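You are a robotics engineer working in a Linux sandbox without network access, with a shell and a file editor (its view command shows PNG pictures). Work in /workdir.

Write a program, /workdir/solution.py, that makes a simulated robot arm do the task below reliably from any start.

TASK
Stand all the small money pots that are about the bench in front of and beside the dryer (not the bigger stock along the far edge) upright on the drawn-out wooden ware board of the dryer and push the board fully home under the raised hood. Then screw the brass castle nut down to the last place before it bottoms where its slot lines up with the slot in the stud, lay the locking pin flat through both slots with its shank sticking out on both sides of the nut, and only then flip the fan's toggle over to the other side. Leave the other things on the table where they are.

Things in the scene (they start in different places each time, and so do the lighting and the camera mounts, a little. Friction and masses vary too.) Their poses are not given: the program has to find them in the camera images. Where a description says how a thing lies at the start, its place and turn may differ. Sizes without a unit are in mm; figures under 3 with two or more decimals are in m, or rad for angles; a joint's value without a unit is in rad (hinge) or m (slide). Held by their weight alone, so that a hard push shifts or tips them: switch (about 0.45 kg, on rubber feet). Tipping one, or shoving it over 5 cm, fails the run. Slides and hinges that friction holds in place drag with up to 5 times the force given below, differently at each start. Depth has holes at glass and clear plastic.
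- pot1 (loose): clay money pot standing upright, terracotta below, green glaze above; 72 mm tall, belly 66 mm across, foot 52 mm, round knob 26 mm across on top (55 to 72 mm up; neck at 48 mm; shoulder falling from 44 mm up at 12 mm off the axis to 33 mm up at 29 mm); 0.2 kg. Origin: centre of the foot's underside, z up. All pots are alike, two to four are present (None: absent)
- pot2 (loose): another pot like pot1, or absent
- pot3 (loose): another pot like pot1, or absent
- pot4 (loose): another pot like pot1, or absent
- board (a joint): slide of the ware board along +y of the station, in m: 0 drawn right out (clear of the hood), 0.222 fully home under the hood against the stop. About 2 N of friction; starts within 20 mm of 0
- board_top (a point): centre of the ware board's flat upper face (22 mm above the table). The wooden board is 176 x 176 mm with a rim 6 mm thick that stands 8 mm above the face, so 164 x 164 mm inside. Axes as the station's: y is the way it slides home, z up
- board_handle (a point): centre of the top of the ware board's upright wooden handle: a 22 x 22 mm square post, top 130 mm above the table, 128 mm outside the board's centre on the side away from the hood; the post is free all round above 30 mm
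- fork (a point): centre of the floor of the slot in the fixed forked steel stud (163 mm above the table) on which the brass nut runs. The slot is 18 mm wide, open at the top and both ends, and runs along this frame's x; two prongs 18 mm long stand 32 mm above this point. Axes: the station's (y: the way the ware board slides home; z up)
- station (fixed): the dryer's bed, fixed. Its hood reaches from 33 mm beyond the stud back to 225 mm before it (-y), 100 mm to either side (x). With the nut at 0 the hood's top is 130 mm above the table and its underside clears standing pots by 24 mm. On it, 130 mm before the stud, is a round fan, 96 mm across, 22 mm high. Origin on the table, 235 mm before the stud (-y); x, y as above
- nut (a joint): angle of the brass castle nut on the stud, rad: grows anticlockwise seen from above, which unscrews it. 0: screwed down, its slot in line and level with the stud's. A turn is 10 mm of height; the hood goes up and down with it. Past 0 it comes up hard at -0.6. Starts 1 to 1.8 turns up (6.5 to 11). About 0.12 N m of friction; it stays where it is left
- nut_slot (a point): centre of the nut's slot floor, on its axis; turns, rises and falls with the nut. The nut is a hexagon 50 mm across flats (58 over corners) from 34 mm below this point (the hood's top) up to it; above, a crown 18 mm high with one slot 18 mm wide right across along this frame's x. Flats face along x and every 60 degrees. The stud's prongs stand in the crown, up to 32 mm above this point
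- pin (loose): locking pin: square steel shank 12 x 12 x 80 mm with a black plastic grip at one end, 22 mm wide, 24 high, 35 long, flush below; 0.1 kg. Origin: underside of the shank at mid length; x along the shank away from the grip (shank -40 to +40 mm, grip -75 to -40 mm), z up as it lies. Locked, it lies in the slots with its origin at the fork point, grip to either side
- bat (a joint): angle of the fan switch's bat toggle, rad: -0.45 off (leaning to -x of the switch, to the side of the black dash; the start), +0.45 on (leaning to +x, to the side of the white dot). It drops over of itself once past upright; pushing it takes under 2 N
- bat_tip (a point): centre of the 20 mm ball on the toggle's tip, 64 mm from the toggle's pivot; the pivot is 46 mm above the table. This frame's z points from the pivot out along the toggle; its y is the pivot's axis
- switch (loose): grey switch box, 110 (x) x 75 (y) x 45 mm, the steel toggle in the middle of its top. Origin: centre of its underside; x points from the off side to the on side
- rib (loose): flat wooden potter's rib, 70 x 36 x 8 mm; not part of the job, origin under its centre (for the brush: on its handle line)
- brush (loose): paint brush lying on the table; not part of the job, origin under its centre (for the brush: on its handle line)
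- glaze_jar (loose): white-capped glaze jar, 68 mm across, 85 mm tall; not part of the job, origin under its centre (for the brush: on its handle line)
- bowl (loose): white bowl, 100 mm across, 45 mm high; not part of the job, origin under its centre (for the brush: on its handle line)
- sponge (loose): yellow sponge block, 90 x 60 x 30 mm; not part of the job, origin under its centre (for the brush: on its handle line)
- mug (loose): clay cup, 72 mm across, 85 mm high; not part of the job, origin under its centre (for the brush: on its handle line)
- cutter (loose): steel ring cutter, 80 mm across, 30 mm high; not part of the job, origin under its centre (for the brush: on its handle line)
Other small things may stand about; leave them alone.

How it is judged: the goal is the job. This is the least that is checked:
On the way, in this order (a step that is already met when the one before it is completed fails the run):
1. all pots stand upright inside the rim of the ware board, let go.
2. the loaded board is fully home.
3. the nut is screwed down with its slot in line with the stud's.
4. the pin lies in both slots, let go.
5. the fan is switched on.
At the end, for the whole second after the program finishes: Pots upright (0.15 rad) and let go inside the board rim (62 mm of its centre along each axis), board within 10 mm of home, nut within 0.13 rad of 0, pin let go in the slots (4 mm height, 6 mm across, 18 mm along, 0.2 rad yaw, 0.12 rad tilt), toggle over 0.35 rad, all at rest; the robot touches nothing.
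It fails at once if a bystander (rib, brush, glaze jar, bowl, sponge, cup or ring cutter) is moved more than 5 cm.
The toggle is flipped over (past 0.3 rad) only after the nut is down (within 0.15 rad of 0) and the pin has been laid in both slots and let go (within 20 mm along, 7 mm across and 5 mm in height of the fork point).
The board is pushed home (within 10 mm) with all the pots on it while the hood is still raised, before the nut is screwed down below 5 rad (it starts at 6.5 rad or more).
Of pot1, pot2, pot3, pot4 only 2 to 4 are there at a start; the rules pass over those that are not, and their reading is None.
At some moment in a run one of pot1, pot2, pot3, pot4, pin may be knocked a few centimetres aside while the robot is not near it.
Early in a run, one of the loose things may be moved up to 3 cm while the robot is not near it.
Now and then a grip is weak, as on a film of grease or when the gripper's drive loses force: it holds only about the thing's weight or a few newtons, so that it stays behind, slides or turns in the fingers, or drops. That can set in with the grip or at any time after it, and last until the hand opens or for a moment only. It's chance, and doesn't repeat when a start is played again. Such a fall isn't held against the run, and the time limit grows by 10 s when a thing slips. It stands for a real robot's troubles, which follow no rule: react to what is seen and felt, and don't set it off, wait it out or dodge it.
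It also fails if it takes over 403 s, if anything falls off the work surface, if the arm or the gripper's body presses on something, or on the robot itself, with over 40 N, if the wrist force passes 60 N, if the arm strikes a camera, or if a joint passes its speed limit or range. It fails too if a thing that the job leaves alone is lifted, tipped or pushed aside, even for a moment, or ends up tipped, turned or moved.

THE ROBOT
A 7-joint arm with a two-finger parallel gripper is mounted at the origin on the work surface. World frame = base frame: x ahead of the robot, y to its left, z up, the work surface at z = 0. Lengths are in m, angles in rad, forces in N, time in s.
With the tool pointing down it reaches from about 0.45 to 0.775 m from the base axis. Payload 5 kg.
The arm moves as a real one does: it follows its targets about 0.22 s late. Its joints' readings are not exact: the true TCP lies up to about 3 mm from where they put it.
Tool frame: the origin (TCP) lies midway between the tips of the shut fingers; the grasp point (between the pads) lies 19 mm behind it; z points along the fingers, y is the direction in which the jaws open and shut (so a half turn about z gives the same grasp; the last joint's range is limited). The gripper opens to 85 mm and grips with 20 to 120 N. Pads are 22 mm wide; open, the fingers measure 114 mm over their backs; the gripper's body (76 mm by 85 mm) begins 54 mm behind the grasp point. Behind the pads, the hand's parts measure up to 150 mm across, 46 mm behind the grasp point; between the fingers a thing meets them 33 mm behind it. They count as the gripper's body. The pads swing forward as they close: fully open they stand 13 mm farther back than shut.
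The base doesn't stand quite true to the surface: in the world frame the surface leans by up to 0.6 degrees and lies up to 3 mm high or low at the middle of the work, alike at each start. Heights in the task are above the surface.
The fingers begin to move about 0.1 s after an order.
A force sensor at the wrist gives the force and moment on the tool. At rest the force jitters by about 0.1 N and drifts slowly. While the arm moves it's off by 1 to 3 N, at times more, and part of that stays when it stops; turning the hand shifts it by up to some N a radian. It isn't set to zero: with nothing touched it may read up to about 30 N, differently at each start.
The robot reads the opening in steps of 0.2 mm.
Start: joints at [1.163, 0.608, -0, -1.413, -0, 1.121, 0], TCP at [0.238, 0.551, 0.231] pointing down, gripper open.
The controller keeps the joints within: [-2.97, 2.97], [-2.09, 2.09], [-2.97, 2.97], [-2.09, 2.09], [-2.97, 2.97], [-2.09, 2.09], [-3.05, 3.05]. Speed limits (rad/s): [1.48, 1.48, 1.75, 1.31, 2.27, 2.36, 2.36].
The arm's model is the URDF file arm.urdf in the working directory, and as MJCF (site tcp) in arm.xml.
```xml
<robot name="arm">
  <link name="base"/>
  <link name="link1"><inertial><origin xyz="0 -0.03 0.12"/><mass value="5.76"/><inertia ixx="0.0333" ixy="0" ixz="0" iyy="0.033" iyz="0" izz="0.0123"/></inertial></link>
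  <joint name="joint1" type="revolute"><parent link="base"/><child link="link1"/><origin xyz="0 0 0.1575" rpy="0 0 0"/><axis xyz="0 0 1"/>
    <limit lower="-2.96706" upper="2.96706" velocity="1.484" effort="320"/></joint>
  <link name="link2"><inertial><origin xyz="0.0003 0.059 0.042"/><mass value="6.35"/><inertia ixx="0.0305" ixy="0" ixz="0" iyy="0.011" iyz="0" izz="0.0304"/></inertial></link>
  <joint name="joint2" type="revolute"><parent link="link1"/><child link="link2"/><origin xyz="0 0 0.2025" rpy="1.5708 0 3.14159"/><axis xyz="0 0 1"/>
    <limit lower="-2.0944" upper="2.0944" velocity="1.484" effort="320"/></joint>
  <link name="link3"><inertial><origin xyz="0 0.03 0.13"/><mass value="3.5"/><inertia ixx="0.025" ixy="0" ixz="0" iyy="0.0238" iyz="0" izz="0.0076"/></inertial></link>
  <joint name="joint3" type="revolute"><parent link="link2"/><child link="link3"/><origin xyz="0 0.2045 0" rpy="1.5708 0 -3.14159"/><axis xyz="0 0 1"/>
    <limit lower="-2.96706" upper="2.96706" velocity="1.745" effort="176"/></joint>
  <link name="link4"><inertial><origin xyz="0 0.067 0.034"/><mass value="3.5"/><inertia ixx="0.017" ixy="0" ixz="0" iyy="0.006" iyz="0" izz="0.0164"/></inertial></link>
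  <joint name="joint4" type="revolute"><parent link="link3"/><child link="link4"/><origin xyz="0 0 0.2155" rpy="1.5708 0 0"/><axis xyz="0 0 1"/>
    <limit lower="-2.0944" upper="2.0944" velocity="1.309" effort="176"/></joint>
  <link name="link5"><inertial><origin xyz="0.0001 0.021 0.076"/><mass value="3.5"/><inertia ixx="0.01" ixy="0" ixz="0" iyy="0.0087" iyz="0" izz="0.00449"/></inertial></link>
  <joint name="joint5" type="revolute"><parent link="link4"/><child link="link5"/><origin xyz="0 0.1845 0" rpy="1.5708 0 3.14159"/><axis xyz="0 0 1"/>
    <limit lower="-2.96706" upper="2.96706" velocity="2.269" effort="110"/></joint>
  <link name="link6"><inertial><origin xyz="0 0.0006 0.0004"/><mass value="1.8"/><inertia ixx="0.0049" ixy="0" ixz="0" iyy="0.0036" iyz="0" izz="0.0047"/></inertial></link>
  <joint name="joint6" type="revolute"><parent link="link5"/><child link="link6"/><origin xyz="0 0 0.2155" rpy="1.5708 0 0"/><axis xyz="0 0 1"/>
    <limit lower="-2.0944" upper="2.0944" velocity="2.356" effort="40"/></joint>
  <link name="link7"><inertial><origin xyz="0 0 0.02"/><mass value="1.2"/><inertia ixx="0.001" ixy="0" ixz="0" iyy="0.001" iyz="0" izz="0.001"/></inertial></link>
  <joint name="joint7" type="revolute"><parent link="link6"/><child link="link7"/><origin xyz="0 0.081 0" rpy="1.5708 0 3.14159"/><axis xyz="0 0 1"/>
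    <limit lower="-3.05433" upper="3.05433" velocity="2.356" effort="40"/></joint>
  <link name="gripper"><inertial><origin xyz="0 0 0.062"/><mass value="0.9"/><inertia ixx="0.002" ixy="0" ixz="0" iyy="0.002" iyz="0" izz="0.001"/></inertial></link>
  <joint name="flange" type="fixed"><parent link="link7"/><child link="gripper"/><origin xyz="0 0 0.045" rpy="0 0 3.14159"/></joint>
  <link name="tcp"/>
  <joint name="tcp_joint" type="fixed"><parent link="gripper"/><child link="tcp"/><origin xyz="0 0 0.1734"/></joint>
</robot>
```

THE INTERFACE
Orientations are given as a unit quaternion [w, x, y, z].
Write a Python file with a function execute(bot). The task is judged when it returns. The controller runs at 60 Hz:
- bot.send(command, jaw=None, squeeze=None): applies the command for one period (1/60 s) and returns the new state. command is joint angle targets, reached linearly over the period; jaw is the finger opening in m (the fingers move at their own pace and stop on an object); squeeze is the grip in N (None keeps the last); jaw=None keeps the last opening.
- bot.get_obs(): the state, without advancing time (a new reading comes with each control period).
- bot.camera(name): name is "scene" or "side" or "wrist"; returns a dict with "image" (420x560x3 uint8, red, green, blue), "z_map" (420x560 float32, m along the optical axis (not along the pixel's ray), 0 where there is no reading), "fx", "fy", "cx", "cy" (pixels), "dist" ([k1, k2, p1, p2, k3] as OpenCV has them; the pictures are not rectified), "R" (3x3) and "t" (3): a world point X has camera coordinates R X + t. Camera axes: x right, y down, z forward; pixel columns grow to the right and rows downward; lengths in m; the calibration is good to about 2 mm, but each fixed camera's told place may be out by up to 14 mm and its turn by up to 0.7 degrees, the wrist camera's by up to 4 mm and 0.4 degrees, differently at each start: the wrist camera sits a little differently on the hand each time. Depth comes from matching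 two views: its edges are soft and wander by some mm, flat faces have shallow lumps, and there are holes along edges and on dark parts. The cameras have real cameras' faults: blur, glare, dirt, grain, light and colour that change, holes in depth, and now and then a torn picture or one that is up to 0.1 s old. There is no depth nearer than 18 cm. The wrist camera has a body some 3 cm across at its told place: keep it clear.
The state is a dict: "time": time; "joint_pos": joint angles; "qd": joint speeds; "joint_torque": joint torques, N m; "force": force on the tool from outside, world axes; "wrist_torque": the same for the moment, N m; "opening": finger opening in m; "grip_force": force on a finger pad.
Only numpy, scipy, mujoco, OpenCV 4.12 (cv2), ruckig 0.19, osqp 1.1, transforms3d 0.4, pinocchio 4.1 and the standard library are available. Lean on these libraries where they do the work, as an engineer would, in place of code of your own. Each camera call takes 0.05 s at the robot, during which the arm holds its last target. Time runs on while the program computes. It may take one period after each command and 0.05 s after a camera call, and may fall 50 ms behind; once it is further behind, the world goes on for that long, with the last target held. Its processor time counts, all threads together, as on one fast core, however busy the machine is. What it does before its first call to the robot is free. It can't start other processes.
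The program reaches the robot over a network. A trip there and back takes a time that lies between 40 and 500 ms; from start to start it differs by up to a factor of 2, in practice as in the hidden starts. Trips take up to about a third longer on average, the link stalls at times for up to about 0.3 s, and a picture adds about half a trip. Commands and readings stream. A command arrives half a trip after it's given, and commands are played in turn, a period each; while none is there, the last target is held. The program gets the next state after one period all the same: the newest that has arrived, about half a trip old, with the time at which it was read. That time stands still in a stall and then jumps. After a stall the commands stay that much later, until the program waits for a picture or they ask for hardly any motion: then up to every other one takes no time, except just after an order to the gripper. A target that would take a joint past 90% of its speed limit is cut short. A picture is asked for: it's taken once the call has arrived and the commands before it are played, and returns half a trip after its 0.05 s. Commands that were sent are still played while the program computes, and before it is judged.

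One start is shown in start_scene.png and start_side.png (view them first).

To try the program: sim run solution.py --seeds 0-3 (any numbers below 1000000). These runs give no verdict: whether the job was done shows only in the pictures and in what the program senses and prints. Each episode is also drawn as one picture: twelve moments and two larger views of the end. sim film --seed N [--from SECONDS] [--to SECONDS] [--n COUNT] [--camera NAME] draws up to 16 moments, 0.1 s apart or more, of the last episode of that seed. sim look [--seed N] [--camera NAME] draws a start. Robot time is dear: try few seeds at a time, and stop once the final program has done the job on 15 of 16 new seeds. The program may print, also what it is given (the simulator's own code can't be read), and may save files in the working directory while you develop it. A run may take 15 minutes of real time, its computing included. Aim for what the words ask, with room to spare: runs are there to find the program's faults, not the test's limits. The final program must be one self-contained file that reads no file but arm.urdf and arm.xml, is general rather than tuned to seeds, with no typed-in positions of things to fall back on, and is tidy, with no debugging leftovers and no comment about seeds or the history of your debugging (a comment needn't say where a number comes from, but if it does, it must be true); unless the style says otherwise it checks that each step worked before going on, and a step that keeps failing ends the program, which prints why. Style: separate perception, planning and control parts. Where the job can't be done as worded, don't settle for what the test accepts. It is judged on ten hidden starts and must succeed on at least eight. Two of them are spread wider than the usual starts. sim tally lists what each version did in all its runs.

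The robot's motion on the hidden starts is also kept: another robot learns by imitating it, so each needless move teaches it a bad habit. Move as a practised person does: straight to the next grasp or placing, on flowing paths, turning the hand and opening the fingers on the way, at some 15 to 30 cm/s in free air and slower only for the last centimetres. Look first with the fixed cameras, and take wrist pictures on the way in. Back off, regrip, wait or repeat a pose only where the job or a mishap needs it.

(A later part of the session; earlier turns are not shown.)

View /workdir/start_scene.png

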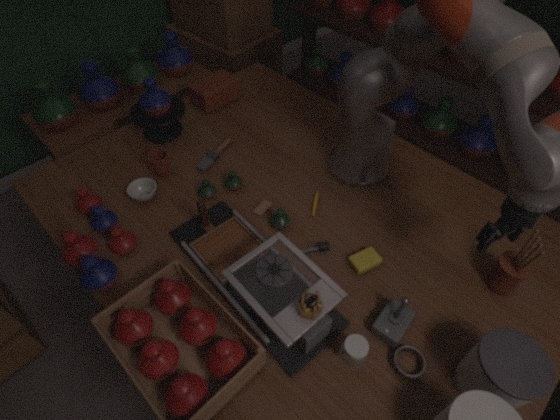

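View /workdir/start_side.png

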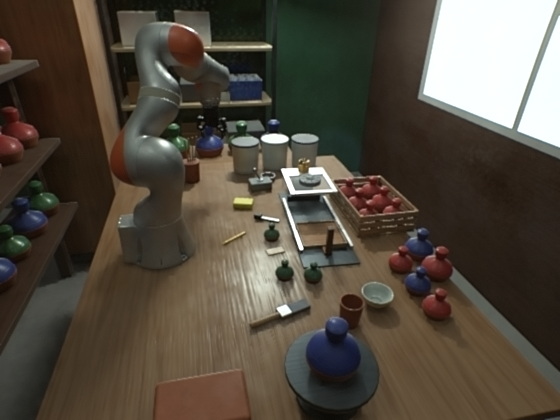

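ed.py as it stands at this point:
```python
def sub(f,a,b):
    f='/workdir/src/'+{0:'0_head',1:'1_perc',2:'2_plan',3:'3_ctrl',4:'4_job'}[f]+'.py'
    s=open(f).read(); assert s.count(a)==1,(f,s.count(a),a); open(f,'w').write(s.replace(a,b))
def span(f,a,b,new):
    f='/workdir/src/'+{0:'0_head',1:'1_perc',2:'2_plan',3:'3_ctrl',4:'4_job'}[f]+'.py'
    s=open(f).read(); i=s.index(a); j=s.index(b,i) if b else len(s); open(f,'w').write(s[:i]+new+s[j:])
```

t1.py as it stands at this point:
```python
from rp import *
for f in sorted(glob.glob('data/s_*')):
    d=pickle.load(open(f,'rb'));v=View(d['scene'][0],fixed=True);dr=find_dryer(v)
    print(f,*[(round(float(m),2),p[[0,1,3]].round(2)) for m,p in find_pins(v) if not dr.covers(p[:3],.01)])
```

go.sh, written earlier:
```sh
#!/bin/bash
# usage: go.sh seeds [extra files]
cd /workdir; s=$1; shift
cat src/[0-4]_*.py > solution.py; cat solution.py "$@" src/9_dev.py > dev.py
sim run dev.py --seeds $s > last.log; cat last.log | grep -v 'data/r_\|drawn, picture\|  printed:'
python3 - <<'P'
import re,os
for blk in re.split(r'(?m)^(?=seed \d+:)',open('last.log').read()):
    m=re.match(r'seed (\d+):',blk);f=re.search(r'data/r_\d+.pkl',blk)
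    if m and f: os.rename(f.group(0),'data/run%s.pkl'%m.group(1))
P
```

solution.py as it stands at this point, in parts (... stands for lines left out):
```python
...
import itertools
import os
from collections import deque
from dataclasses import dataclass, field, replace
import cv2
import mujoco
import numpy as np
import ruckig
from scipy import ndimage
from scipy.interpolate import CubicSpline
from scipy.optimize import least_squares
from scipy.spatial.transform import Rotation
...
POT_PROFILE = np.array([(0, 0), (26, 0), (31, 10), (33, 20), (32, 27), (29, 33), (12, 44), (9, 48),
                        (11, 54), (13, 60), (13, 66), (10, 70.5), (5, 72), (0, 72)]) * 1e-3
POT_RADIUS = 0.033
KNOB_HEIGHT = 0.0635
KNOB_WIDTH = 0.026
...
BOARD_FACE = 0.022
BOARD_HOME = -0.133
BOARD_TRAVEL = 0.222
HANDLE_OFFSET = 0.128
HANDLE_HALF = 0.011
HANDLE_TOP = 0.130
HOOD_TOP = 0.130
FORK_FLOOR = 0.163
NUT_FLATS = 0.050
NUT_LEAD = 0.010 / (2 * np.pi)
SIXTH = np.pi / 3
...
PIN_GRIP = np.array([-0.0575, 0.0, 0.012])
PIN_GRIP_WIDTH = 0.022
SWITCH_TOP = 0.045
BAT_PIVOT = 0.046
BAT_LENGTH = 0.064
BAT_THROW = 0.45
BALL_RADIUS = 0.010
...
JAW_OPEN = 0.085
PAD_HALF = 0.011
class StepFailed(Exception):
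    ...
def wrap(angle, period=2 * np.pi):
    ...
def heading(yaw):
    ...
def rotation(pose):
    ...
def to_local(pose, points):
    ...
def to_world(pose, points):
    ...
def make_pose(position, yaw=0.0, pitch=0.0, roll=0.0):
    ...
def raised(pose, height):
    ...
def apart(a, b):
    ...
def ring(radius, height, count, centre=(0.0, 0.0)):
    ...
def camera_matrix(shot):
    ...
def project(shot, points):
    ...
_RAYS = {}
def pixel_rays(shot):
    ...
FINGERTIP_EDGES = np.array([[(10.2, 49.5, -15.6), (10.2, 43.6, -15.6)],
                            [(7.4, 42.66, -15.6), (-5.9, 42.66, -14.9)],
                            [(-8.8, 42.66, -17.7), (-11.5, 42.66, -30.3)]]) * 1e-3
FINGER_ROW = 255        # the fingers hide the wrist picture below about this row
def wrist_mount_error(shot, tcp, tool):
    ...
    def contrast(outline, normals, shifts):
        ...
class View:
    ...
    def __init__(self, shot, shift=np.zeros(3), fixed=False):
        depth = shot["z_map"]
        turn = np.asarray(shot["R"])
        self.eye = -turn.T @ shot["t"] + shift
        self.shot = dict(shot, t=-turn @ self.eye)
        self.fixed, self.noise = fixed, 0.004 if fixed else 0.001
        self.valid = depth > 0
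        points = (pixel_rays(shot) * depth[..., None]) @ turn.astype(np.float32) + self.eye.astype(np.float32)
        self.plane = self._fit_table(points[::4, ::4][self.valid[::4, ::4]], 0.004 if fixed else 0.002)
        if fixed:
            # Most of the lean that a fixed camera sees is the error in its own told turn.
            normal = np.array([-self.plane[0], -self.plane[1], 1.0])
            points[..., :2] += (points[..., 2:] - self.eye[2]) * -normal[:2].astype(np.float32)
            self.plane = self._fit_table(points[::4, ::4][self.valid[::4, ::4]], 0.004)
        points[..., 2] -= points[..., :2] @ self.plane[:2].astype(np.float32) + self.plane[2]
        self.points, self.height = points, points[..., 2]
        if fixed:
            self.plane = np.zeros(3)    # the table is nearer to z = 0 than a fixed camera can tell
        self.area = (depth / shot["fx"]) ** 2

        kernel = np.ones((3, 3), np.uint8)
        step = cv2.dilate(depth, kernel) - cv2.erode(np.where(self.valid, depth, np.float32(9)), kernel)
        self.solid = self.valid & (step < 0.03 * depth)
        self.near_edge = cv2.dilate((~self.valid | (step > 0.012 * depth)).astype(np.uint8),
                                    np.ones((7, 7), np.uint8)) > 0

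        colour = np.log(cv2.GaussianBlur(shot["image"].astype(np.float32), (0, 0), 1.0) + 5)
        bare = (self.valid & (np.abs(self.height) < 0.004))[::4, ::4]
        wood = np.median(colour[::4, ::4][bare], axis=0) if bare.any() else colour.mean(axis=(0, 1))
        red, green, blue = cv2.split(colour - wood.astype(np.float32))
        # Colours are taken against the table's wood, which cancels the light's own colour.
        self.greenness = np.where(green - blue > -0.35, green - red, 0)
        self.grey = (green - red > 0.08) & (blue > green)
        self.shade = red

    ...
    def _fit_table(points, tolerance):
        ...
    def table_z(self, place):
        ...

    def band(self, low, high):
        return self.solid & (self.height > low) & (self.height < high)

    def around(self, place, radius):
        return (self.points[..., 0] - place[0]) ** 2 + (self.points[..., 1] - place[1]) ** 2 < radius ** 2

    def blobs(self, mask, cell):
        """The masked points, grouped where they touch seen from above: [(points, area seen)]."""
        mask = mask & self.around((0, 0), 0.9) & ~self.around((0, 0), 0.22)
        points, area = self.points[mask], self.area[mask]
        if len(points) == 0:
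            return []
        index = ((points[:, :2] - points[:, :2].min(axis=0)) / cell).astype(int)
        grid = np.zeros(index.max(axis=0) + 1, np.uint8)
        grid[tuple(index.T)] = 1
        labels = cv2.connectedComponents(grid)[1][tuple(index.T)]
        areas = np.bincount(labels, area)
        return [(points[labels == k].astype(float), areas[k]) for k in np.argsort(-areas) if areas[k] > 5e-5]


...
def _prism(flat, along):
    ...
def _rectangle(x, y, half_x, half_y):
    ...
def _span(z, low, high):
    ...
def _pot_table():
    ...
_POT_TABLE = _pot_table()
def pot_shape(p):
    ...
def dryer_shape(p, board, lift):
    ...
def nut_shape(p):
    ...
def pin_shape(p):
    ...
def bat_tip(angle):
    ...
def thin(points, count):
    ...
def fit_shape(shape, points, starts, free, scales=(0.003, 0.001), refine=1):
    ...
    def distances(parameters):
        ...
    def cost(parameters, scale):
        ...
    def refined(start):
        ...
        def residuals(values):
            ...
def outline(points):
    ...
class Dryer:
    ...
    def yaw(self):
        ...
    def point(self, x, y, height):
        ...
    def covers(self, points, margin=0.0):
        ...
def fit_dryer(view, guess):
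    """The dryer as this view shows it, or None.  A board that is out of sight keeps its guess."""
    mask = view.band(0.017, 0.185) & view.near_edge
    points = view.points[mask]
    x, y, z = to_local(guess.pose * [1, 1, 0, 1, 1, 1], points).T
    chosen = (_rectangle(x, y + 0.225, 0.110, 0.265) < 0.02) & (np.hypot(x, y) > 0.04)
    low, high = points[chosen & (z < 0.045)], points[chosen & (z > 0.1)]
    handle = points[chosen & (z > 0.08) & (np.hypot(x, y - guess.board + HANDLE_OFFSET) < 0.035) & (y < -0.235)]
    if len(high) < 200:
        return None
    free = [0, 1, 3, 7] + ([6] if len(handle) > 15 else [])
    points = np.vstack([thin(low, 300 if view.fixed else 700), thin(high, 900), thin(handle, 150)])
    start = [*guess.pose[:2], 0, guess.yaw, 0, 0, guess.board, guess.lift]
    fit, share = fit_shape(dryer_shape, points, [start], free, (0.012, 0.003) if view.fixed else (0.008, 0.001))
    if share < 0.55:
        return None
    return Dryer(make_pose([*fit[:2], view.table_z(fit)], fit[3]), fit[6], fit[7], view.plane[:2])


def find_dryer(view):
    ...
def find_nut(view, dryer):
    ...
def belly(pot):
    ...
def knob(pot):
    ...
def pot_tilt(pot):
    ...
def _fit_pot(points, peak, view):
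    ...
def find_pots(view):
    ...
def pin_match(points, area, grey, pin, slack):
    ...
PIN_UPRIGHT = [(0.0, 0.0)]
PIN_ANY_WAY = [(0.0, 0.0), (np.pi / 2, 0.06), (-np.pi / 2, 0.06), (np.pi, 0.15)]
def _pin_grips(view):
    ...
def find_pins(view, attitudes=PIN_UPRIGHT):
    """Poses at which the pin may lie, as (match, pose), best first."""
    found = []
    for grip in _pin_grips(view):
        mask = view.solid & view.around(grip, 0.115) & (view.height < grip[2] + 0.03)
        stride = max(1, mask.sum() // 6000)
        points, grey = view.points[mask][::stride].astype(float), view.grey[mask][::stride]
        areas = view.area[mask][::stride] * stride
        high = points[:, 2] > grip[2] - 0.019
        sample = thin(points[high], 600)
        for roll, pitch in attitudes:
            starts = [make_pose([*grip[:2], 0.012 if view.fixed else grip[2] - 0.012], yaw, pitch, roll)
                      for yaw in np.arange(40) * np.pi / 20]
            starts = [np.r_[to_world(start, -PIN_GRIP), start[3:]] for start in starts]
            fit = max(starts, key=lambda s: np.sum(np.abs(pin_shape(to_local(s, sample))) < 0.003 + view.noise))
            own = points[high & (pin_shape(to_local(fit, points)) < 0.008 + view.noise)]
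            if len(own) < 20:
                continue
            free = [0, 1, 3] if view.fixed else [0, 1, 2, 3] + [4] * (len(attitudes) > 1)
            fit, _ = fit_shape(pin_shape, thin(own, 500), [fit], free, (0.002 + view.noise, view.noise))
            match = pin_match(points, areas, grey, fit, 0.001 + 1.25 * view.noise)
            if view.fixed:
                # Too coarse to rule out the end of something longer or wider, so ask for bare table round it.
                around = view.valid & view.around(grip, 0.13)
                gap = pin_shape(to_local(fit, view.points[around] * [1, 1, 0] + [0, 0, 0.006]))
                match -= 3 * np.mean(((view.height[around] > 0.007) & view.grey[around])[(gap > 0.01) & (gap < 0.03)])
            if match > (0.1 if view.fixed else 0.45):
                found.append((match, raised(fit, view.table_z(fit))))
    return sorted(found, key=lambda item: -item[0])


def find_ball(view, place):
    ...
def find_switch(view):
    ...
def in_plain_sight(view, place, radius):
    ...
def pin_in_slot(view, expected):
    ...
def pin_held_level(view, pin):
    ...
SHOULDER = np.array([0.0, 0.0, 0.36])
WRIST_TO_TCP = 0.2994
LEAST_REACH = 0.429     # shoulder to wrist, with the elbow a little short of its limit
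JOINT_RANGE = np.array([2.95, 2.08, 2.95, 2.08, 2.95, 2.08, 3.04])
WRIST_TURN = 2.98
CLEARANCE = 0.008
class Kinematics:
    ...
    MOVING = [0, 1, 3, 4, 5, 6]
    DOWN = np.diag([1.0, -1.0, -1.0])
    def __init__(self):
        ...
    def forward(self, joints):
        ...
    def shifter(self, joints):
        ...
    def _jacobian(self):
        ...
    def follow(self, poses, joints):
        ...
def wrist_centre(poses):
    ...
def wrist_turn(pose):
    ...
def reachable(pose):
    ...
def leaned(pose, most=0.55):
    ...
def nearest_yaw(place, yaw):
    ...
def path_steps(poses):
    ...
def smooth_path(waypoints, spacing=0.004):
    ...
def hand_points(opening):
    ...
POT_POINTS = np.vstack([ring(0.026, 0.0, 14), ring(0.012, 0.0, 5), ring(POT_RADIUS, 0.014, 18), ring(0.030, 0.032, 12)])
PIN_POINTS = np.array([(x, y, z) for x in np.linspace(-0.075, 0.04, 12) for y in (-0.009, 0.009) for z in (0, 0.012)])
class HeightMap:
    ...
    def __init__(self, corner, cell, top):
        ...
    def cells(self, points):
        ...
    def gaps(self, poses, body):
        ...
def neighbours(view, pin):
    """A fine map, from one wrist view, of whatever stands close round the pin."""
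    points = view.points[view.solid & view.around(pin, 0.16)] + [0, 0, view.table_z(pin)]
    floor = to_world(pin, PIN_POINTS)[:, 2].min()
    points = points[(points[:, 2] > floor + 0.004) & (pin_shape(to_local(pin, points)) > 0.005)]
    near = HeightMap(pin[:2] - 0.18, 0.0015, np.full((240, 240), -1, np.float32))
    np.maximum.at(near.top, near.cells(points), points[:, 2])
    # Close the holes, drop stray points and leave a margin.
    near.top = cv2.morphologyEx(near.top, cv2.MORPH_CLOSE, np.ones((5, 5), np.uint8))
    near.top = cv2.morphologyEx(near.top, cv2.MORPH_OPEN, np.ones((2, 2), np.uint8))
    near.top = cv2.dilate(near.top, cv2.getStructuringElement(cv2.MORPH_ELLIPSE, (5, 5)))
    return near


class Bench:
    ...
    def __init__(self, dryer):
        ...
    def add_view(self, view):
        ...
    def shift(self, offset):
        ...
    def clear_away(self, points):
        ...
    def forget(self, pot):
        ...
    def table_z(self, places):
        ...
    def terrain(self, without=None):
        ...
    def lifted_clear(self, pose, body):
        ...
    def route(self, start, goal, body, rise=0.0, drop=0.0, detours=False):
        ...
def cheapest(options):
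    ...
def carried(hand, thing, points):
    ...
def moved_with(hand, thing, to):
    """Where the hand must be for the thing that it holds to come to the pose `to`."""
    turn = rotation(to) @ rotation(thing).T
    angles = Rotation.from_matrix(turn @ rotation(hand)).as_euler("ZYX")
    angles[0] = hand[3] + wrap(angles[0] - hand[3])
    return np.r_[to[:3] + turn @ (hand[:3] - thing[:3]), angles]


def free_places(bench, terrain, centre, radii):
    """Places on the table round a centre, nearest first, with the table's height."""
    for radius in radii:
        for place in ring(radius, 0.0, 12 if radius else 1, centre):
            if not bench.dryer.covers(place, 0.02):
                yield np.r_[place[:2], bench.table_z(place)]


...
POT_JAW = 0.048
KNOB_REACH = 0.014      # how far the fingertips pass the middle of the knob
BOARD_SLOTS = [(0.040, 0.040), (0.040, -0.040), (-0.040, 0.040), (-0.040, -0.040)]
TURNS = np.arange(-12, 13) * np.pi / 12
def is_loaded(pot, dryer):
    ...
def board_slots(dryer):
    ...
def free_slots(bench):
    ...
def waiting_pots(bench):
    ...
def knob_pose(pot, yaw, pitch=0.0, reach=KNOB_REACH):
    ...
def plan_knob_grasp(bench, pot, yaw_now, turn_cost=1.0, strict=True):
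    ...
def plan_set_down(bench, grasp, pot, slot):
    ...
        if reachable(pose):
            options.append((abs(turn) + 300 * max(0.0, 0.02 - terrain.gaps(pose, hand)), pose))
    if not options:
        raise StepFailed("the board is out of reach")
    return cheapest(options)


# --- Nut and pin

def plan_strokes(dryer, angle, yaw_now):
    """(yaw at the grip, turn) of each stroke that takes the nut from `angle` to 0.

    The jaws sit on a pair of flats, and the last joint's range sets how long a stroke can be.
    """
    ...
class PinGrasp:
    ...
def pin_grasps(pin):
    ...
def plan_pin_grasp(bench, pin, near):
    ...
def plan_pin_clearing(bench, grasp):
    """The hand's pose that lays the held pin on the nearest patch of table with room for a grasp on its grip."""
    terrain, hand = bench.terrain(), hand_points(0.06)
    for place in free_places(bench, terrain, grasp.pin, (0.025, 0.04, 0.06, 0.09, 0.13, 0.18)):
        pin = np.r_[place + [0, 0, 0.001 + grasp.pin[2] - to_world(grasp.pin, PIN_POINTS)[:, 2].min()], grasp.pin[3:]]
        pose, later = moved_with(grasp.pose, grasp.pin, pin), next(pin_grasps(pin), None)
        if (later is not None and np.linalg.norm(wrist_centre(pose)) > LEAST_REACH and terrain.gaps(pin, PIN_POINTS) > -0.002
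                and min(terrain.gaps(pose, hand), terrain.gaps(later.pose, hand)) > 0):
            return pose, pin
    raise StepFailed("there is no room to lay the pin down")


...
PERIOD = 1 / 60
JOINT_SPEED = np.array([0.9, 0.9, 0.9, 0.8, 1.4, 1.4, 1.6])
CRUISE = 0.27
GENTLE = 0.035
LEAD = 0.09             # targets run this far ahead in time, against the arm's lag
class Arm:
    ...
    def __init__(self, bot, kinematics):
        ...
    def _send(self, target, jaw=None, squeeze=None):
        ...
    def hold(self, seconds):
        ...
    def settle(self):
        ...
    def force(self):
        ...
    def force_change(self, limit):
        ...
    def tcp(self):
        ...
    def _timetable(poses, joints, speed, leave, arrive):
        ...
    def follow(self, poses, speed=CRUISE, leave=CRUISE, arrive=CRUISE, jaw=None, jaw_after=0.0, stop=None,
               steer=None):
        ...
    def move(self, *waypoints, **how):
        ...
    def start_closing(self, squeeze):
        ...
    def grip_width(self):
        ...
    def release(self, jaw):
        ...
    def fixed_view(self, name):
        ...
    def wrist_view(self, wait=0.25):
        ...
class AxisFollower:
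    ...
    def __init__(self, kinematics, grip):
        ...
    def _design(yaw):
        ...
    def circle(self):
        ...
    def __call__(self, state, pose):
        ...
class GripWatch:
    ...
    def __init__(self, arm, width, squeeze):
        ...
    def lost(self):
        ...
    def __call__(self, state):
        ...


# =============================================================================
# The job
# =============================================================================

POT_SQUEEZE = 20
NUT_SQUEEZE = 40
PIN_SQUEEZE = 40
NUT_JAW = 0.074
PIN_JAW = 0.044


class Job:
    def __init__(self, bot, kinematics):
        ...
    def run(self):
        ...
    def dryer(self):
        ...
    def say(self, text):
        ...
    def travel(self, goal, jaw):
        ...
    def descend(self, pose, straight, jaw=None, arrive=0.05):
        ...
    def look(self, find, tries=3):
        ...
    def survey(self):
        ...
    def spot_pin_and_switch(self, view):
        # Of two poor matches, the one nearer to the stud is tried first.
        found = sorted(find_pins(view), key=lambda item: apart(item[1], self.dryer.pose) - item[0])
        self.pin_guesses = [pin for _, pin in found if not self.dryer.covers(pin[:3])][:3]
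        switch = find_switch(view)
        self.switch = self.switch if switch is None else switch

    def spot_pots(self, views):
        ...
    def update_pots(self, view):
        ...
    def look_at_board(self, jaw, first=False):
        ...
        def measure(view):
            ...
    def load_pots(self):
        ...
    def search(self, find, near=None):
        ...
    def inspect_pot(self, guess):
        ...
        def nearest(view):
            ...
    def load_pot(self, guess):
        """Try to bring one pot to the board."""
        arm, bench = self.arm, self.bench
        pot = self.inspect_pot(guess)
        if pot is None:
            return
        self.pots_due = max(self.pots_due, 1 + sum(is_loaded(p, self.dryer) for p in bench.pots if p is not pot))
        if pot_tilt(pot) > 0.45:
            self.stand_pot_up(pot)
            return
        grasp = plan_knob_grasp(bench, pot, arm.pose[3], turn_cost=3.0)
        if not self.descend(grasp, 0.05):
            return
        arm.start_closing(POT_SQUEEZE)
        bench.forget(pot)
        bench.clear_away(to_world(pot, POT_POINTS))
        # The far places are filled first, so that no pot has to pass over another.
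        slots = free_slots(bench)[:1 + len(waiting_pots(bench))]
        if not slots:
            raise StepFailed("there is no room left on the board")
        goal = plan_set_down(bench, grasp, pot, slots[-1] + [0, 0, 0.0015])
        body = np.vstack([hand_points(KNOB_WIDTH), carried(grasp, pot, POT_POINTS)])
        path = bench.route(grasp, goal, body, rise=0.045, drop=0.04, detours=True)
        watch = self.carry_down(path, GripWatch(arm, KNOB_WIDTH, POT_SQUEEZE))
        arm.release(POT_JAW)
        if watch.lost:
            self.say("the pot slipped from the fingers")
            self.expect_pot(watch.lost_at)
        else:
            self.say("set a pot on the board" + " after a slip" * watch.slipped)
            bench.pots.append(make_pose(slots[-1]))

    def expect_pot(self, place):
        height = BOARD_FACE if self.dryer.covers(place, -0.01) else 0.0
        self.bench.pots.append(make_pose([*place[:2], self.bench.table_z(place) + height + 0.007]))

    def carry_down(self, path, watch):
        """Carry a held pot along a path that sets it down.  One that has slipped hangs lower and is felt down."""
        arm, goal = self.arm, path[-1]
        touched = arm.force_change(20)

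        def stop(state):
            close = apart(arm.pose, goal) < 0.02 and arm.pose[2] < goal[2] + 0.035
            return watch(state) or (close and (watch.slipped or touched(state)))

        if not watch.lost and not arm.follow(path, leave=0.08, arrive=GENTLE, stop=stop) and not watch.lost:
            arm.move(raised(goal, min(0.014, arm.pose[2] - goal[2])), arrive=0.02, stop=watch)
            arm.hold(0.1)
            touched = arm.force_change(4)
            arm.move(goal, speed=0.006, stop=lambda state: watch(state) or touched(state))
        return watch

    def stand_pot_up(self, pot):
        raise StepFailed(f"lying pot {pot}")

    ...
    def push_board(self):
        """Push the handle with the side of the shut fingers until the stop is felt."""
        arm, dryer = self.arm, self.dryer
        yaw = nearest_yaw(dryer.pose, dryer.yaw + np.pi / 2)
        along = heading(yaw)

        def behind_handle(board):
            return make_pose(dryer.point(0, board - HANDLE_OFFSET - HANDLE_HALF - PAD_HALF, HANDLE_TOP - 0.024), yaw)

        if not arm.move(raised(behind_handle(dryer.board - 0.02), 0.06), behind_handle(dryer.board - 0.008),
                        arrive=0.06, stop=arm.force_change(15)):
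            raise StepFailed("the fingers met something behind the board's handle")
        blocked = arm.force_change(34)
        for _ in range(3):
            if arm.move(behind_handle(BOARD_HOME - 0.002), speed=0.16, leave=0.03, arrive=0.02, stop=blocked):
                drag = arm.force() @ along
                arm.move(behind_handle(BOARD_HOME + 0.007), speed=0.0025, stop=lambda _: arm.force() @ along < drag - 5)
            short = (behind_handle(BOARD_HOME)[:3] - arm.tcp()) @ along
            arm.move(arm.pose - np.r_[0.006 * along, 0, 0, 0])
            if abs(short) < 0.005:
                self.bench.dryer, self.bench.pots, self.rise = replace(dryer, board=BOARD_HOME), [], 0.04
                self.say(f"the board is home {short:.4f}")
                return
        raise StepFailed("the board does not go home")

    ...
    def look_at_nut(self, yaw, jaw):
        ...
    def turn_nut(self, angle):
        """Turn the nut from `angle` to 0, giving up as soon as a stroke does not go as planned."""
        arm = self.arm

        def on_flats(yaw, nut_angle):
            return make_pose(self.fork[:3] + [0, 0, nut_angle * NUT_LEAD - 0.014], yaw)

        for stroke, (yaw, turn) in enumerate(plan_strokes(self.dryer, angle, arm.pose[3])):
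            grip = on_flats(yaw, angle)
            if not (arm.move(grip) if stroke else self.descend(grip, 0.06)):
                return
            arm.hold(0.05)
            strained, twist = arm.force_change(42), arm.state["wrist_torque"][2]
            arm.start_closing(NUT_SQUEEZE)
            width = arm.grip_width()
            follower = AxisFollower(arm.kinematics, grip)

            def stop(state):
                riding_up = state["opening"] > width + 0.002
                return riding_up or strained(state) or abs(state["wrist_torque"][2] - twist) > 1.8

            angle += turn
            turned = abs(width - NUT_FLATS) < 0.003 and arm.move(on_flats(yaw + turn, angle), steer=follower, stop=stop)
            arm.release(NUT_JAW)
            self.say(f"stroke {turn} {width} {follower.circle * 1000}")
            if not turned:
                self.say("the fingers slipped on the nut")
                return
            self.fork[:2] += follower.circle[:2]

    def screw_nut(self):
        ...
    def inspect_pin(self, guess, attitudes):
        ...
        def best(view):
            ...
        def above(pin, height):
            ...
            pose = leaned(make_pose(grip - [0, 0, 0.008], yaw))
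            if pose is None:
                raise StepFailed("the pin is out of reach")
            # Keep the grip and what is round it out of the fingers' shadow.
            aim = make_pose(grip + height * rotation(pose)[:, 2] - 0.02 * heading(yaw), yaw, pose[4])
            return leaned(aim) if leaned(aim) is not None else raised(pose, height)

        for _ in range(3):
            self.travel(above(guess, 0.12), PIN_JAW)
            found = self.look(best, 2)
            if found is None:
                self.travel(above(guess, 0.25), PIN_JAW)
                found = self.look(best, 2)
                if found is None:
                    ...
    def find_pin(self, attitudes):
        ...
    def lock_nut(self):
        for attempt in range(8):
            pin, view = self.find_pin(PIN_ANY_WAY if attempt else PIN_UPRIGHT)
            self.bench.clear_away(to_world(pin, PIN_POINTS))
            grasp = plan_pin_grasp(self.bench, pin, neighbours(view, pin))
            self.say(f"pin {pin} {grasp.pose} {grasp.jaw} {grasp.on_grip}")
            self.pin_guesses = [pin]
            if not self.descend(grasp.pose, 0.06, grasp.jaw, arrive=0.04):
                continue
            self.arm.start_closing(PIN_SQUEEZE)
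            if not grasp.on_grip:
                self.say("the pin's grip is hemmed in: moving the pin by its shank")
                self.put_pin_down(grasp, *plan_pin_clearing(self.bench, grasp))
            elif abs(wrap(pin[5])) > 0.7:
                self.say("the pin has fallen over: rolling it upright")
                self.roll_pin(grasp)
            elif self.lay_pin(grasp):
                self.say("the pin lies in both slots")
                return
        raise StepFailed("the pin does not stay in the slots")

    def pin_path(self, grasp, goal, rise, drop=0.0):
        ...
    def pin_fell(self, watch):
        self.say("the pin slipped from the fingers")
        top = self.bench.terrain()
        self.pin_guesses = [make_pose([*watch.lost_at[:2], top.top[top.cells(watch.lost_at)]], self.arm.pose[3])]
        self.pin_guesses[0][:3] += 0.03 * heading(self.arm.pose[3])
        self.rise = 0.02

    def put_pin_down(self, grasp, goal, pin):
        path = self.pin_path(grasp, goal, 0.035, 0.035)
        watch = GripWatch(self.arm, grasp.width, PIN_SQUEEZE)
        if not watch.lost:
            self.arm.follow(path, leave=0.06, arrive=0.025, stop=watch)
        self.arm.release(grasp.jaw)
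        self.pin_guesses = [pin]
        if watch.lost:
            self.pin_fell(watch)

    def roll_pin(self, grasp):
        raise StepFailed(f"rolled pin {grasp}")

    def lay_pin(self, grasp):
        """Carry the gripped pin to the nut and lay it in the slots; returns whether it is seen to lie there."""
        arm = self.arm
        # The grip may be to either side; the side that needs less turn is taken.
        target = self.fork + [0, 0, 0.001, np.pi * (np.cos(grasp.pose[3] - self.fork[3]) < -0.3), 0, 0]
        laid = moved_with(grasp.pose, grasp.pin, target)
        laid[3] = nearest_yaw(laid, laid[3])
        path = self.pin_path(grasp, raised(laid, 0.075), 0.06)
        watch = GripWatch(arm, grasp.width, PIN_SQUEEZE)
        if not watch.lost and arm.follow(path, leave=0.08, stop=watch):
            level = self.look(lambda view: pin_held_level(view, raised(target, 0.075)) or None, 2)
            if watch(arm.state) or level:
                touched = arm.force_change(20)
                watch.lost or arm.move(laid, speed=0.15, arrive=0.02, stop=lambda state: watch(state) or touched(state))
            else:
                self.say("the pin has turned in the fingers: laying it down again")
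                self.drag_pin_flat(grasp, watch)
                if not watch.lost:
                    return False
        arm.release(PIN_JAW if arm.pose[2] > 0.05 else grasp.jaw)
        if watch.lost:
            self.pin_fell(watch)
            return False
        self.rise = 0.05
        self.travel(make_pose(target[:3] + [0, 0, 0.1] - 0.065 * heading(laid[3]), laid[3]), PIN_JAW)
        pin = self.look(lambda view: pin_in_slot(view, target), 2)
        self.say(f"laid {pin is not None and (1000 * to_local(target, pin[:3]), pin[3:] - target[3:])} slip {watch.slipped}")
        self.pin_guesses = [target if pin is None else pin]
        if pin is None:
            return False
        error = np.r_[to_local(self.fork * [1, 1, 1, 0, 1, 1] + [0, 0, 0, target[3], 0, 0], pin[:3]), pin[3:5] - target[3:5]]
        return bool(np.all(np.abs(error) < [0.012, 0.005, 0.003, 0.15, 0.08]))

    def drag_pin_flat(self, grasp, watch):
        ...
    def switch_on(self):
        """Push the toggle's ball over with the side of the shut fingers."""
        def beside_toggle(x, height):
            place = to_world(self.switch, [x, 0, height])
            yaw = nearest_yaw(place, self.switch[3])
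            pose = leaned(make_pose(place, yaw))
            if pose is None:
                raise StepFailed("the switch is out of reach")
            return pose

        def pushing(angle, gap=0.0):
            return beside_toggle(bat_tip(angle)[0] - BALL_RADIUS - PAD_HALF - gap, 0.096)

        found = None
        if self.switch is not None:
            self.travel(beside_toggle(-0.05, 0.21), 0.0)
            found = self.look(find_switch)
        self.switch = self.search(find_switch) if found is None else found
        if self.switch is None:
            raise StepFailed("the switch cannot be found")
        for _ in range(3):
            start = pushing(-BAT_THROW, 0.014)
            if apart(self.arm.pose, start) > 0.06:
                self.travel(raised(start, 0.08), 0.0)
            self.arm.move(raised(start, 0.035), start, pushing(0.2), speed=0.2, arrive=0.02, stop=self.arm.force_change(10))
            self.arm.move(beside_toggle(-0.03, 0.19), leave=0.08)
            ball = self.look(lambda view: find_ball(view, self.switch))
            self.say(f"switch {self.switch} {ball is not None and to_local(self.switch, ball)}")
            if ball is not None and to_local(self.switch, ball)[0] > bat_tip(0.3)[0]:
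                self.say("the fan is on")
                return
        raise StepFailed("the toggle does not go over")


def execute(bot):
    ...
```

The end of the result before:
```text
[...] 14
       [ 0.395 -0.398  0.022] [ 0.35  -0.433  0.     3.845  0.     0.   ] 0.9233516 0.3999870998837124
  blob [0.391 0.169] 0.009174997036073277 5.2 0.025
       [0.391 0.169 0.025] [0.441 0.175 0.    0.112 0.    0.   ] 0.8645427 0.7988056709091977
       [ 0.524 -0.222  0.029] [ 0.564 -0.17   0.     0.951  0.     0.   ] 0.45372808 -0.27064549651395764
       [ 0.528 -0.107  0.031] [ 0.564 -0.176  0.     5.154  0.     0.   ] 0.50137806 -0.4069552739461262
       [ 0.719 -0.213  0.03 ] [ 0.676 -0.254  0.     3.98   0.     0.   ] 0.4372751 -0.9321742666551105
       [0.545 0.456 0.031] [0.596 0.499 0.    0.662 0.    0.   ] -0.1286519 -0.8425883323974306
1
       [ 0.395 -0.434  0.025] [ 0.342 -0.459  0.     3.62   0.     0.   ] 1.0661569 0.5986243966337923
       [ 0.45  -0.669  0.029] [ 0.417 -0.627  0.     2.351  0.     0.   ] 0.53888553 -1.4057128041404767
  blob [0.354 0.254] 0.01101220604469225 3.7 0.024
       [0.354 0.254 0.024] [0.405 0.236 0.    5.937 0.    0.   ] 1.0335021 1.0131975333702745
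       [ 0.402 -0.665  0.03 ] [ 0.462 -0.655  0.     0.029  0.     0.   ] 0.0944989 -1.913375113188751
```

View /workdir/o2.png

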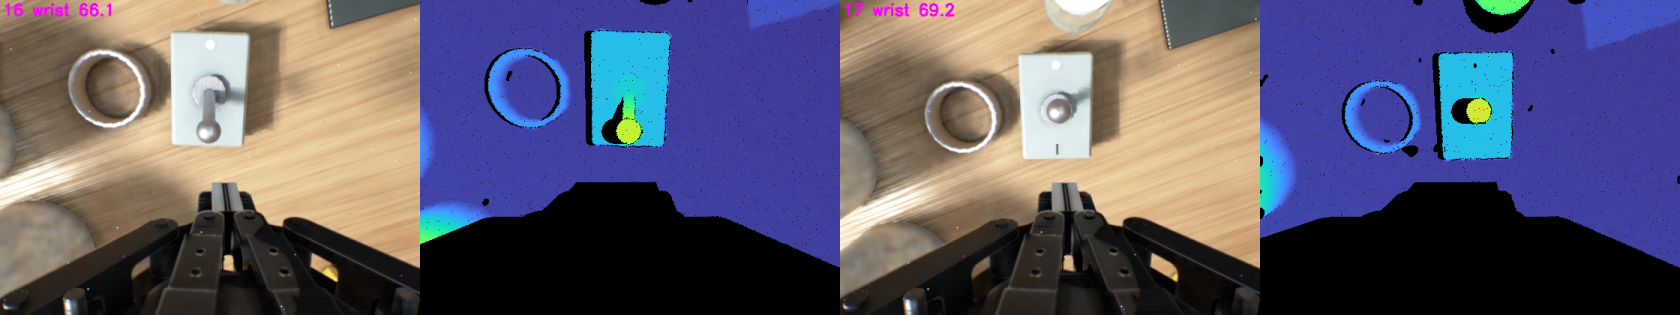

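```bash
cd /workdir; python3 - <<'E'
from ed import *
sub(1,"""    start = [*guess.pose[:2], 0, guess.yaw, 0, 0, guess.board, guess.lift]
""","""    lift = np.percentile(high[high[:, 2] > HOOD_TOP, 2], 40) - HOOD_TOP
    start = [*guess.pose[:2], 0, guess.yaw, 0, 0, guess.board, lift]
""")
sub(1,"    if len(high) < 200:","    if np.sum(high[:, 2] > HOOD_TOP) < 200:")
sub(1,"        sample = thin(points[high], 600)\n","        sample = thin(points[high & grey], 600)\n")
sub(1,"        for roll, pitch in attitudes:\n","        for roll, pitch in attitudes if len(sample) else []:\n")
sub(1,"(0.1 if view.fixed else 0.45)","(0.0 if view.fixed else 0.45)")
sub(4,"key=lambda item: apart(item[1], self.dryer.pose) - item[0])","key=lambda item: 2 * apart(item[1], self.dryer.pose) - item[0])")
sub(4,"Of two poor matches, the one nearer to the stud is tried first.","From this far other things can pass for the pin; matches near the stud are tried first.")
sub(1,"""        self.grey =""","""        self.wooden = np.abs(green - red) < 0.08
        self.grey =""")
sub(1,"""    def blobs(self""","""    def filled_points(self):
        \"\"\"World points of things that are not wood, with holes filled in from the nearest reading on them.\"\"\"
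        known = self.solid & ~self.wooden
        distance, (rows, cols) = ndimage.distance_transform_edt(~known, return_indices=True)
        holes = ~self.valid & ~self.wooden & (distance < 14)
        holes[FINGER_ROW:] = False
        depth = np.where(holes, self.shot["z_map"][rows, cols], self.shot["z_map"])
        use = holes | self.solid
        return (pixel_rays(self.shot)[use] * depth[use, None]) @ self.shot["R"] + self.eye

    def blobs(self""")
sub(1,'World points of things that are not wood, with holes filled in from the nearest reading on them.','World points, with the holes in anything but wood filled in from the nearest reading on it.')
sub(2,"""    points = view.points[view.solid & view.around(pin, 0.16)] + [0, 0, view.table_z(pin)]
    floor = to_world(pin, PIN_POINTS)[:, 2].min()
    points = points[(points[:, 2] > floor + 0.004) & (pin_shape(to_local(pin, points)) > 0.005)]
""","""    points = view.filled_points()
    points = points[(apart(points, pin) < 0.16) & (points[:, 2] > to_world(pin, PIN_POINTS)[:, 2].min() + 0.004)]
    points = points[pin_shape(to_local(pin, points)) > 0.006]
""")
sub(2,"# --- Nut and pin",'''def can_run(kinematics, joints, waypoints):
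    """Whether the arm can pass through the waypoints without nearing a limit or straightening its wrist."""
    try:
        return kinematics.follow(smooth_path(waypoints, 0.015), joints)[:, 5].min() > 0.2
    except StepFailed:
        return False


def plan_righting(bench, kinematics, joints, hand_now, pot):
    """Grasp and set-down that stand a lying pot up by its knob, and the pot's pose after it.

    The hand takes the knob leaning one way and puts the pot down leaning the other.  Where the
    arm cannot swing that far, the pot is left tilted a little and rocks upright by itself.
    """
    axis = rotation(pot)[:, 2]
    pot = make_pose(pot[:3], np.arctan2(axis[1], axis[0]), pot_tilt(pot))
    terrain, hand = bench.terrain(without=pot), hand_points(POT_JAW)

    def has_room(pose):
        return LEAST_REACH < np.linalg.norm(wrist_centre(pose)) < 0.8 and terrain.gaps(pose, hand) > 0.002

    grasps = []
    for lean, side, reach in itertools.product((0.9, 0.75, 0.6, 0.4, 0.2, 0.0), (0, 1), (0.009, 0.004)):
        grasp = knob_pose(pot, nearest_yaw(pot, pot[3] + side * np.pi), lean * (1 - 2 * side), reach)
        if (has_room(grasp) and pot_shape(to_local(pot, to_world(grasp, hand))).min() > 0.002
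                and can_run(kinematics, joints, [hand_now, raised(grasp, 0.07), grasp])):
            grasps.append((lean, grasp))
    places = [place for place in free_places(bench, belly(pot), (0.0, 0.05, 0.1, 0.15, 0.22))
              if terrain.gaps(make_pose(place), ring(0.05, 0.0, 24)) > -0.003
              and terrain.gaps(make_pose(place), POT_POINTS) > -0.003]
    options = []
    for (lean, grasp), left in itertools.product(grasps, (0.0, 0.2, 0.4)):
        if pot[4] - left - lean > 1.15:
            continue
        for place, turn in itertools.product(places[:14], TURNS[::2]):
            cost = 4 * left + max(pot[4] - left - lean, 0.8) + 0.3 * abs(turn) + 5 * apart(place, belly(pot))
            options.append((cost, grasp, make_pose(place + [0, 0, 0.002 + 0.028 * np.sin(left)], pot[3] + turn, left), turn))
    for _, grasp, stood, turn in sorted(options, key=lambda option: option[0]):
        goal = moved_with(grasp, pot, stood)
        goal[3] = grasp[3] + turn + wrap(goal[3] - grasp[3] - turn)
        if has_room(goal) and can_run(kinematics, joints, [hand_now, raised(grasp, 0.07), raised(goal, 0.04), goal]):
            return grasp, goal, stood
    raise StepFailed("a pot has fallen over where the hand cannot stand it up")


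# --- Nut and pin''')
sub(2,"def free_places(bench, terrain, centre, radii):","def free_places(bench, centre, radii):")
sub(2,"free_places(bench, terrain, grasp.pin,","free_places(bench, grasp.pin,")
sub(2,"""    axis = rotation(pot)[:, 2]
    pot = make_pose(pot[:3], np.arctan2(axis[1], axis[0]), pot_tilt(pot))
    terrain, hand = bench.terrain(without=pot), hand_points(POT_JAW)
""","""    terrain, hand, axis = bench.terrain(without=pot), hand_points(POT_JAW), rotation(pot)[:, 2]
    pot = make_pose(pot[:3], np.arctan2(axis[1], axis[0]), pot_tilt(pot))
""")
open('src/2_plan.py','a').write('''def plan_pin_roll(bench, kinematics, joints, grasp):
    """The hand's pose from which a fallen-over pin, let go, drops a quarter turn nearer to upright."""
    terrain, hand, roll = bench.terrain(), hand_points(0.05), wrap(grasp.pin[5])
    senses = (1, -1) if abs(roll) > 2.5 else (-np.sign(roll),)
    for place, sense in itertools.product(free_places(bench, grasp.pin, (0.0, 0.04, 0.08, 0.13, 0.2)), senses):
        pin = make_pose(place + [0, 0, 0.03], grasp.pin[3], grasp.pin[4], grasp.pin[5] + sense * 0.9)
        pose = moved_with(grasp.pose, grasp.pin, pin)
        pose[2] += bench.table_z(place) + 0.005 - to_world(pose, hand)[:, 2].min()
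        landing = make_pose(place, pin[3])
        if (terrain.gaps(pose, hand) > 0 and terrain.gaps(landing, PIN_POINTS * [1, 2.5, 0]) > -0.003
                and np.linalg.norm(wrist_centre(pose)) > LEAST_REACH
                and can_run(kinematics, joints, [grasp.pose, raised(grasp.pose, 0.04), raised(pose, 0.03), pose])):
            return pose, landing
    raise StepFailed("there is no room to roll the pin upright")


''')
sub(4,'''        raise StepFailed(f"lying pot {pot}")
''','''        arm, bench = self.arm, self.bench
        self.say(f"a pot has fallen over: standing it up {pot}")
        grasp, goal, stood = plan_righting(bench, arm.kinematics, arm.joints, arm.pose, pot)
        self.say(f"{grasp} {goal} {stood}")
        self.travel(raised(grasp, 0.07), POT_JAW)
        if not self.descend(grasp, 0.07):
            return
        arm.start_closing(FIRM_SQUEEZE)
        bench.forget(pot)
        bench.clear_away(to_world(pot, POT_POINTS))
        body = np.vstack([hand_points(KNOB_WIDTH), carried(grasp, pot, POT_POINTS)])
        path = bench.route(grasp, goal, body, rise=0.05, drop=0.03)
        watch = self.carry_down(path, GripWatch(arm, KNOB_WIDTH, FIRM_SQUEEZE), feel=True)
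        arm.release(POT_JAW + 0.012)
        arm.hold(0.4)
        self.expect_pot(watch.lost_at if watch.lost else stood)
''')
sub(4,"def carry_down(self, path, watch):","def carry_down(self, path, watch, feel=False):")
sub(4,"(watch.slipped or touched(state))","(feel or watch.slipped or touched(state))")
sub(4,"NUT_SQUEEZE = 40","FIRM_SQUEEZE = 70\nNUT_SQUEEZE = 40")
sub(4,'''        raise StepFailed(f"rolled pin {grasp}")
''','''        arm = self.arm
        self.put_pin_down(grasp, *plan_pin_roll(self.bench, arm.kinematics, arm.joints, grasp), jaw=0.05)
        # Draw the lower finger out from under the grip.
        back = rotation(arm.pose)[:, 2] * [1, 1, 0.2]
        arm.move(arm.pose + np.r_[0.04 * back, 0, 0, 0], speed=0.1, stop=arm.force_change(10))
''')
sub(4,"def put_pin_down(self, grasp, goal, pin):","def put_pin_down(self, grasp, goal, pin, jaw):")
sub(4,"""        self.arm.release(grasp.jaw)
        self.pin_guesses = [pin]""","""        self.arm.release(jaw)
        self.pin_guesses = [pin]""")
sub(4,"*plan_pin_clearing(self.bench, grasp))","*plan_pin_clearing(self.bench, grasp), jaw=0.03)")
span(4,"        def beside_toggle(","        found = None",'''        def within_reach(place):
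            pose = leaned(make_pose(place, nearest_yaw(place, self.switch[3])))
            if pose is None:
                raise StepFailed("the switch is out of reach")
            return pose

        def above_toggle(x, height):
            return within_reach(to_world(self.switch, [x, 0, height]))

        def pushing(angle, gap=0.0):
            ball = to_world(self.switch, bat_tip(angle))
            offset = [-BALL_RADIUS - PAD_HALF - gap, 0, -0.009]
            lean = within_reach(ball - (0.03 + gap) * heading(self.switch[3]))[3:]
            return np.r_[to_world(np.r_[ball, lean], offset), lean]

''')
sub(4,"self.travel(beside_toggle(-0.05, 0.21), 0.0)","self.travel(above_toggle(-0.05, 0.21), 0.0)")
span(4,"        for _ in range(3):\n            start = pushing","                self.say(\"the fan is on",'''        angle = -BAT_THROW
        for attempt in range(3):
            start = pushing(angle, 0.014)
            if apart(self.arm.pose, start) > 0.06:
                self.travel(raised(start, 0.08), 0.0)
            # Friction can hold the toggle just past upright, so it is followed nearly to its stop.
            self.arm.move(raised(start, 0.035), start, pushing(0.41 + 0.025 * attempt), speed=0.2, arrive=0.015,
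                          stop=self.arm.force_change(10))
            self.arm.move(above_toggle(-0.03, 0.19), leave=0.08)
            ball = self.look(lambda view: find_ball(view, self.switch))
            if ball is None:
                raise StepFailed("the wrist camera does not show the toggle")
            angle = np.arcsin(np.clip(to_local(self.switch, ball)[0] / BAT_LENGTH, -1, 1))
            self.say(f"switch {self.switch} {angle}")
            if angle > 0.38:
''')
E
cat > inj_pot.py <<'E'


import random
_gi, _gc = GripWatch.__init__, GripWatch.__call__
_inj = dict(n=0, pin=0)
def _init(self, arm, width, squeeze):
    _gi(self, arm, width, squeeze); self.k = 0; self.at = None
    rnd = random.Random(int(abs(arm.pose[0]) * 1e6))
    if width == KNOB_WIDTH and squeeze == POT_SQUEEZE and _inj['n'] < POT_DROPS and not _inj.get('last'):
        self.at = rnd.randint(35, 85); _inj['n'] += 1
    if width == PIN_GRIP_WIDTH and _inj['pin'] < PIN_DROPS:
        self.at = rnd.randint(35, 75); _inj['pin'] += 1
    if width == KNOB_WIDTH and squeeze == POT_SQUEEZE: _inj['last'] = self.at is not None
def _call(self, state):
    self.k += 1
    if self.at and self.k == self.at:
        print('   inject at', self.arm.pose[:3]); b = self.arm.bot; c = [0]
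        def hook(jaw, sq):
            c[0] += 1
            if c[0] == 1: return self.width + 0.004, sq
            if c[0] == 12 and jaw is None: return 0.0, sq
            return jaw, sq
        b.hook = hook
    return _gc(self, state)
GripWatch.__init__, GripWatch.__call__ = _init, _call
POT_DROPS, PIN_DROPS = 4, 2
E
cat src/[0-4]_*.py > solution.py; python3 t1.py | cut -c1-110;  ./go.sh 1,3 | cut -c1-250
```

```text
data/s_000.pkl (1.01, array([0.45, 0.29, 0.07]))
data/s_001.pkl (1.01, array([0.41, 0.24, 5.94])) (0.59, array([ 0.44, -0.4 ,  0.54]))
data/s_002.pkl (0.85, array([0.41, 0.23, 0.15]))
data/s_003.pkl (1.17, array([0.4 , 0.19, 5.69]))
data/s_004.pkl (1.0, array([0.35, 0.27, 0.2 ])) (0.76, array([ 0.35, -0.53,  0.3 ])) (0.37, array([ 0.3 , -0.5
data/s_005.pkl (1.13, array([0.42, 0.14, 5.64]))
data/s_006.pkl (0.86, array([0.35, 0.31, 0.32]))
data/s_007.pkl (1.0, array([0.41, 0.18, 5.93]))
data/s_008.pkl (1.01, array([0.43, 0.2 , 6.03])) (0.28, array([ 0.4 , -0.4 ,  0.17])) (0.14, array([ 0.36, -0.
data/s_009.pkl (0.69, array([0.43, 0.18, 0.32])) (0.55, array([ 0.43, -0.42,  0.18]))
data/s_010.pkl (1.17, array([0.42, 0.14, 5.89]))
data/s_011.pkl (1.05, array([0.44, 0.15, 0.03]))
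data/s_012.pkl (0.78, array([0.43, 0.18, 0.44]))
data/s_013.pkl (0.85, array([0.45, 0.1 , 5.96])) (0.11, array([ 0.42, -0.39,  0.52]))
data/s_014.pkl (0.85, array([0.44, 0.17, 0.07])) (0.0, array([ 0.44, -0.36,  0.71]))
data/s_015.pkl (0.54, array([0.41, 0.14, 0.25])) (0.02, array([ 0.41, -0.43,  0.01]))
seed 1: ran (87.84 s, 1.96 s of it while the program computed)
  peaks (forces smoothed over 0.04 s; joint_speed as a share of its limit): {'wrist_N': 20.1, 'joint_speed': 0.68}
       0.0 s  found the dryer and 4 pots
      11.6 s  set a pot on the board
      18.6 s  set a pot on the board
      25.6 s  set a pot on the board
      31.1 s  the pot slipped from the fingers
      37.6 s  set a pot on the board
      39.1 s  4 pots stand on the board
      46.2 s  the board is home -0.0001
      48.3 s  nut [0.6049 0.2576 0.1839] 10.193125489769809 None Dryer(pose=array([0.6014, 0.2597, 0.0031, 0.0963, 0.    , 0.    ]), board=-0.133, lift=np.float64(0.01637977543320093), slope=array([-0.0095,  0.0089]))
      54.4 s  stroke -5.012858806084784 0.04897 [ 0.8717  1.0714 -0.0428  0.0665]
      62.8 s  stroke -5.180266683685025 0.04897 [-0.0288  0.1374 -0.0601  0.054 ]
      65.5 s  nut [0.6048 0.2593 0.1675] 0.008454877863218524 [0.6057 0.2588 0.1677 0.0963 0.     0.    ] Dryer(pose=array([0.6049, 0.2576, 0.0031, 0.0963, 0.    , 0.    ]), board=-0.133, lift=np.float64(0.01622286307252862), slope=array([-0.0095,  0
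      65.5 s  the nut is down with its slot in line
      67.7 s  pin [0.3925 0.248  0.003  5.9411 0.     0.    ] [ 0.3718  0.2554  0.0055 -0.3421  0.      0.    ] 0.034 False
      69.5 s  the pin's grip is hemmed in: moving the pin by its shank
      73.4 s  pin [ 0.4331  0.2481  0.003   5.941  -0.0021  0.    ] [ 0.3789  0.2674  0.0069 -0.3422  0.      0.    ] 0.044 True
      81.0 s  laid (array([ 0.101 , -0.1253, -1.7439]), array([0.0121, 0.0005, 0.    ])) slip True
      81.0 s  the pin lies in both slots
      86.2 s  switch [0.465  0.3746 0.0044 6.2016 0.     0.    ] 0.4508657054024717
      86.2 s  the fan is on
seed 3: ran (93.39 s, 2.31 s of it while the program computed)
  peaks (forces smoothed over 0.04 s; joint_speed as a share of its limit): {'wrist_N': 20.4, 'joint_speed': 0.68}
       0.0 s  found the dryer and 4 pots
      11.9 s  set a pot on the board
      19.3 s  set a pot on the board
      26.9 s  set a pot on the board
      35.2 s  set a pot on the board
      36.8 s  4 pots stand on the board
      44.1 s  the board is home -0.0003
      46.2 s  nut [0.6123 0.2956 0.1822] 8.27238131268691 None Dryer(pose=array([0.609 , 0.2972, 0.005 , 0.0223, 0.    , 0.    ]), board=-0.133, lift=np.float64(0.01314503162147658), slope=array([-0.0093,  0.0104]))
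      52.6 s  stroke -5.065394118349159 0.04897 [0.5701 0.4794 0.1516 0.0613]
      59.2 s  stroke -3.206987194337751 0.04897 [-0.019   0.0981 -0.0563 -0.0201]
      61.2 s  nut [0.6121 0.2951 0.1689] 0.021459429359932836 [0.6129 0.2962 0.1691 0.0223 0.     0.    ] Dryer(pose=array([0.6123, 0.2956, 0.005 , 0.0223, 0.    , 0.    ]), board=-0.133, lift=np.float64(0.013165903770551438), slope=array([-0.0093,  
      61.2 s  the nut is down with its slot in line
      65.0 s  pin [0.3788 0.2741 0.0045 0.0158 0.     0.    ] [0.3928 0.2743 0.007  0.0158 0.     0.    ] 0.034 False
      67.1 s  the pin's grip is hemmed in: moving the pin by its shank
      69.0 s  the pin slipped from the fingers
      71.7 s  pin [ 0.3783  0.2743  0.0043 -0.0168  0.0001  0.    ] [ 0.3923  0.2741  0.0068 -0.0168  0.      0.    ] 0.034 False
      73.8 s  the pin's grip is hemmed in: moving the pin by its shank
      77.7 s  pin [ 0.3589  0.2401  0.0044  0.0158 -0.0015  0.    ] [0.3002 0.2392 0.0105 0.0158 0.2    0.    ] 0.044 True
      86.2 s  laid (array([-0.3048, -0.3708, -1.3965]), array([ 0.0157, -0.0015,  0.    ])) slip False
      86.2 s  the pin lies in both slots
      91.5 s  switch [0.4338 0.4897 0.0069 6.2446 0.     0.    ] 0.4553340516042858
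      91.5 s  the fan is on
2 run
```

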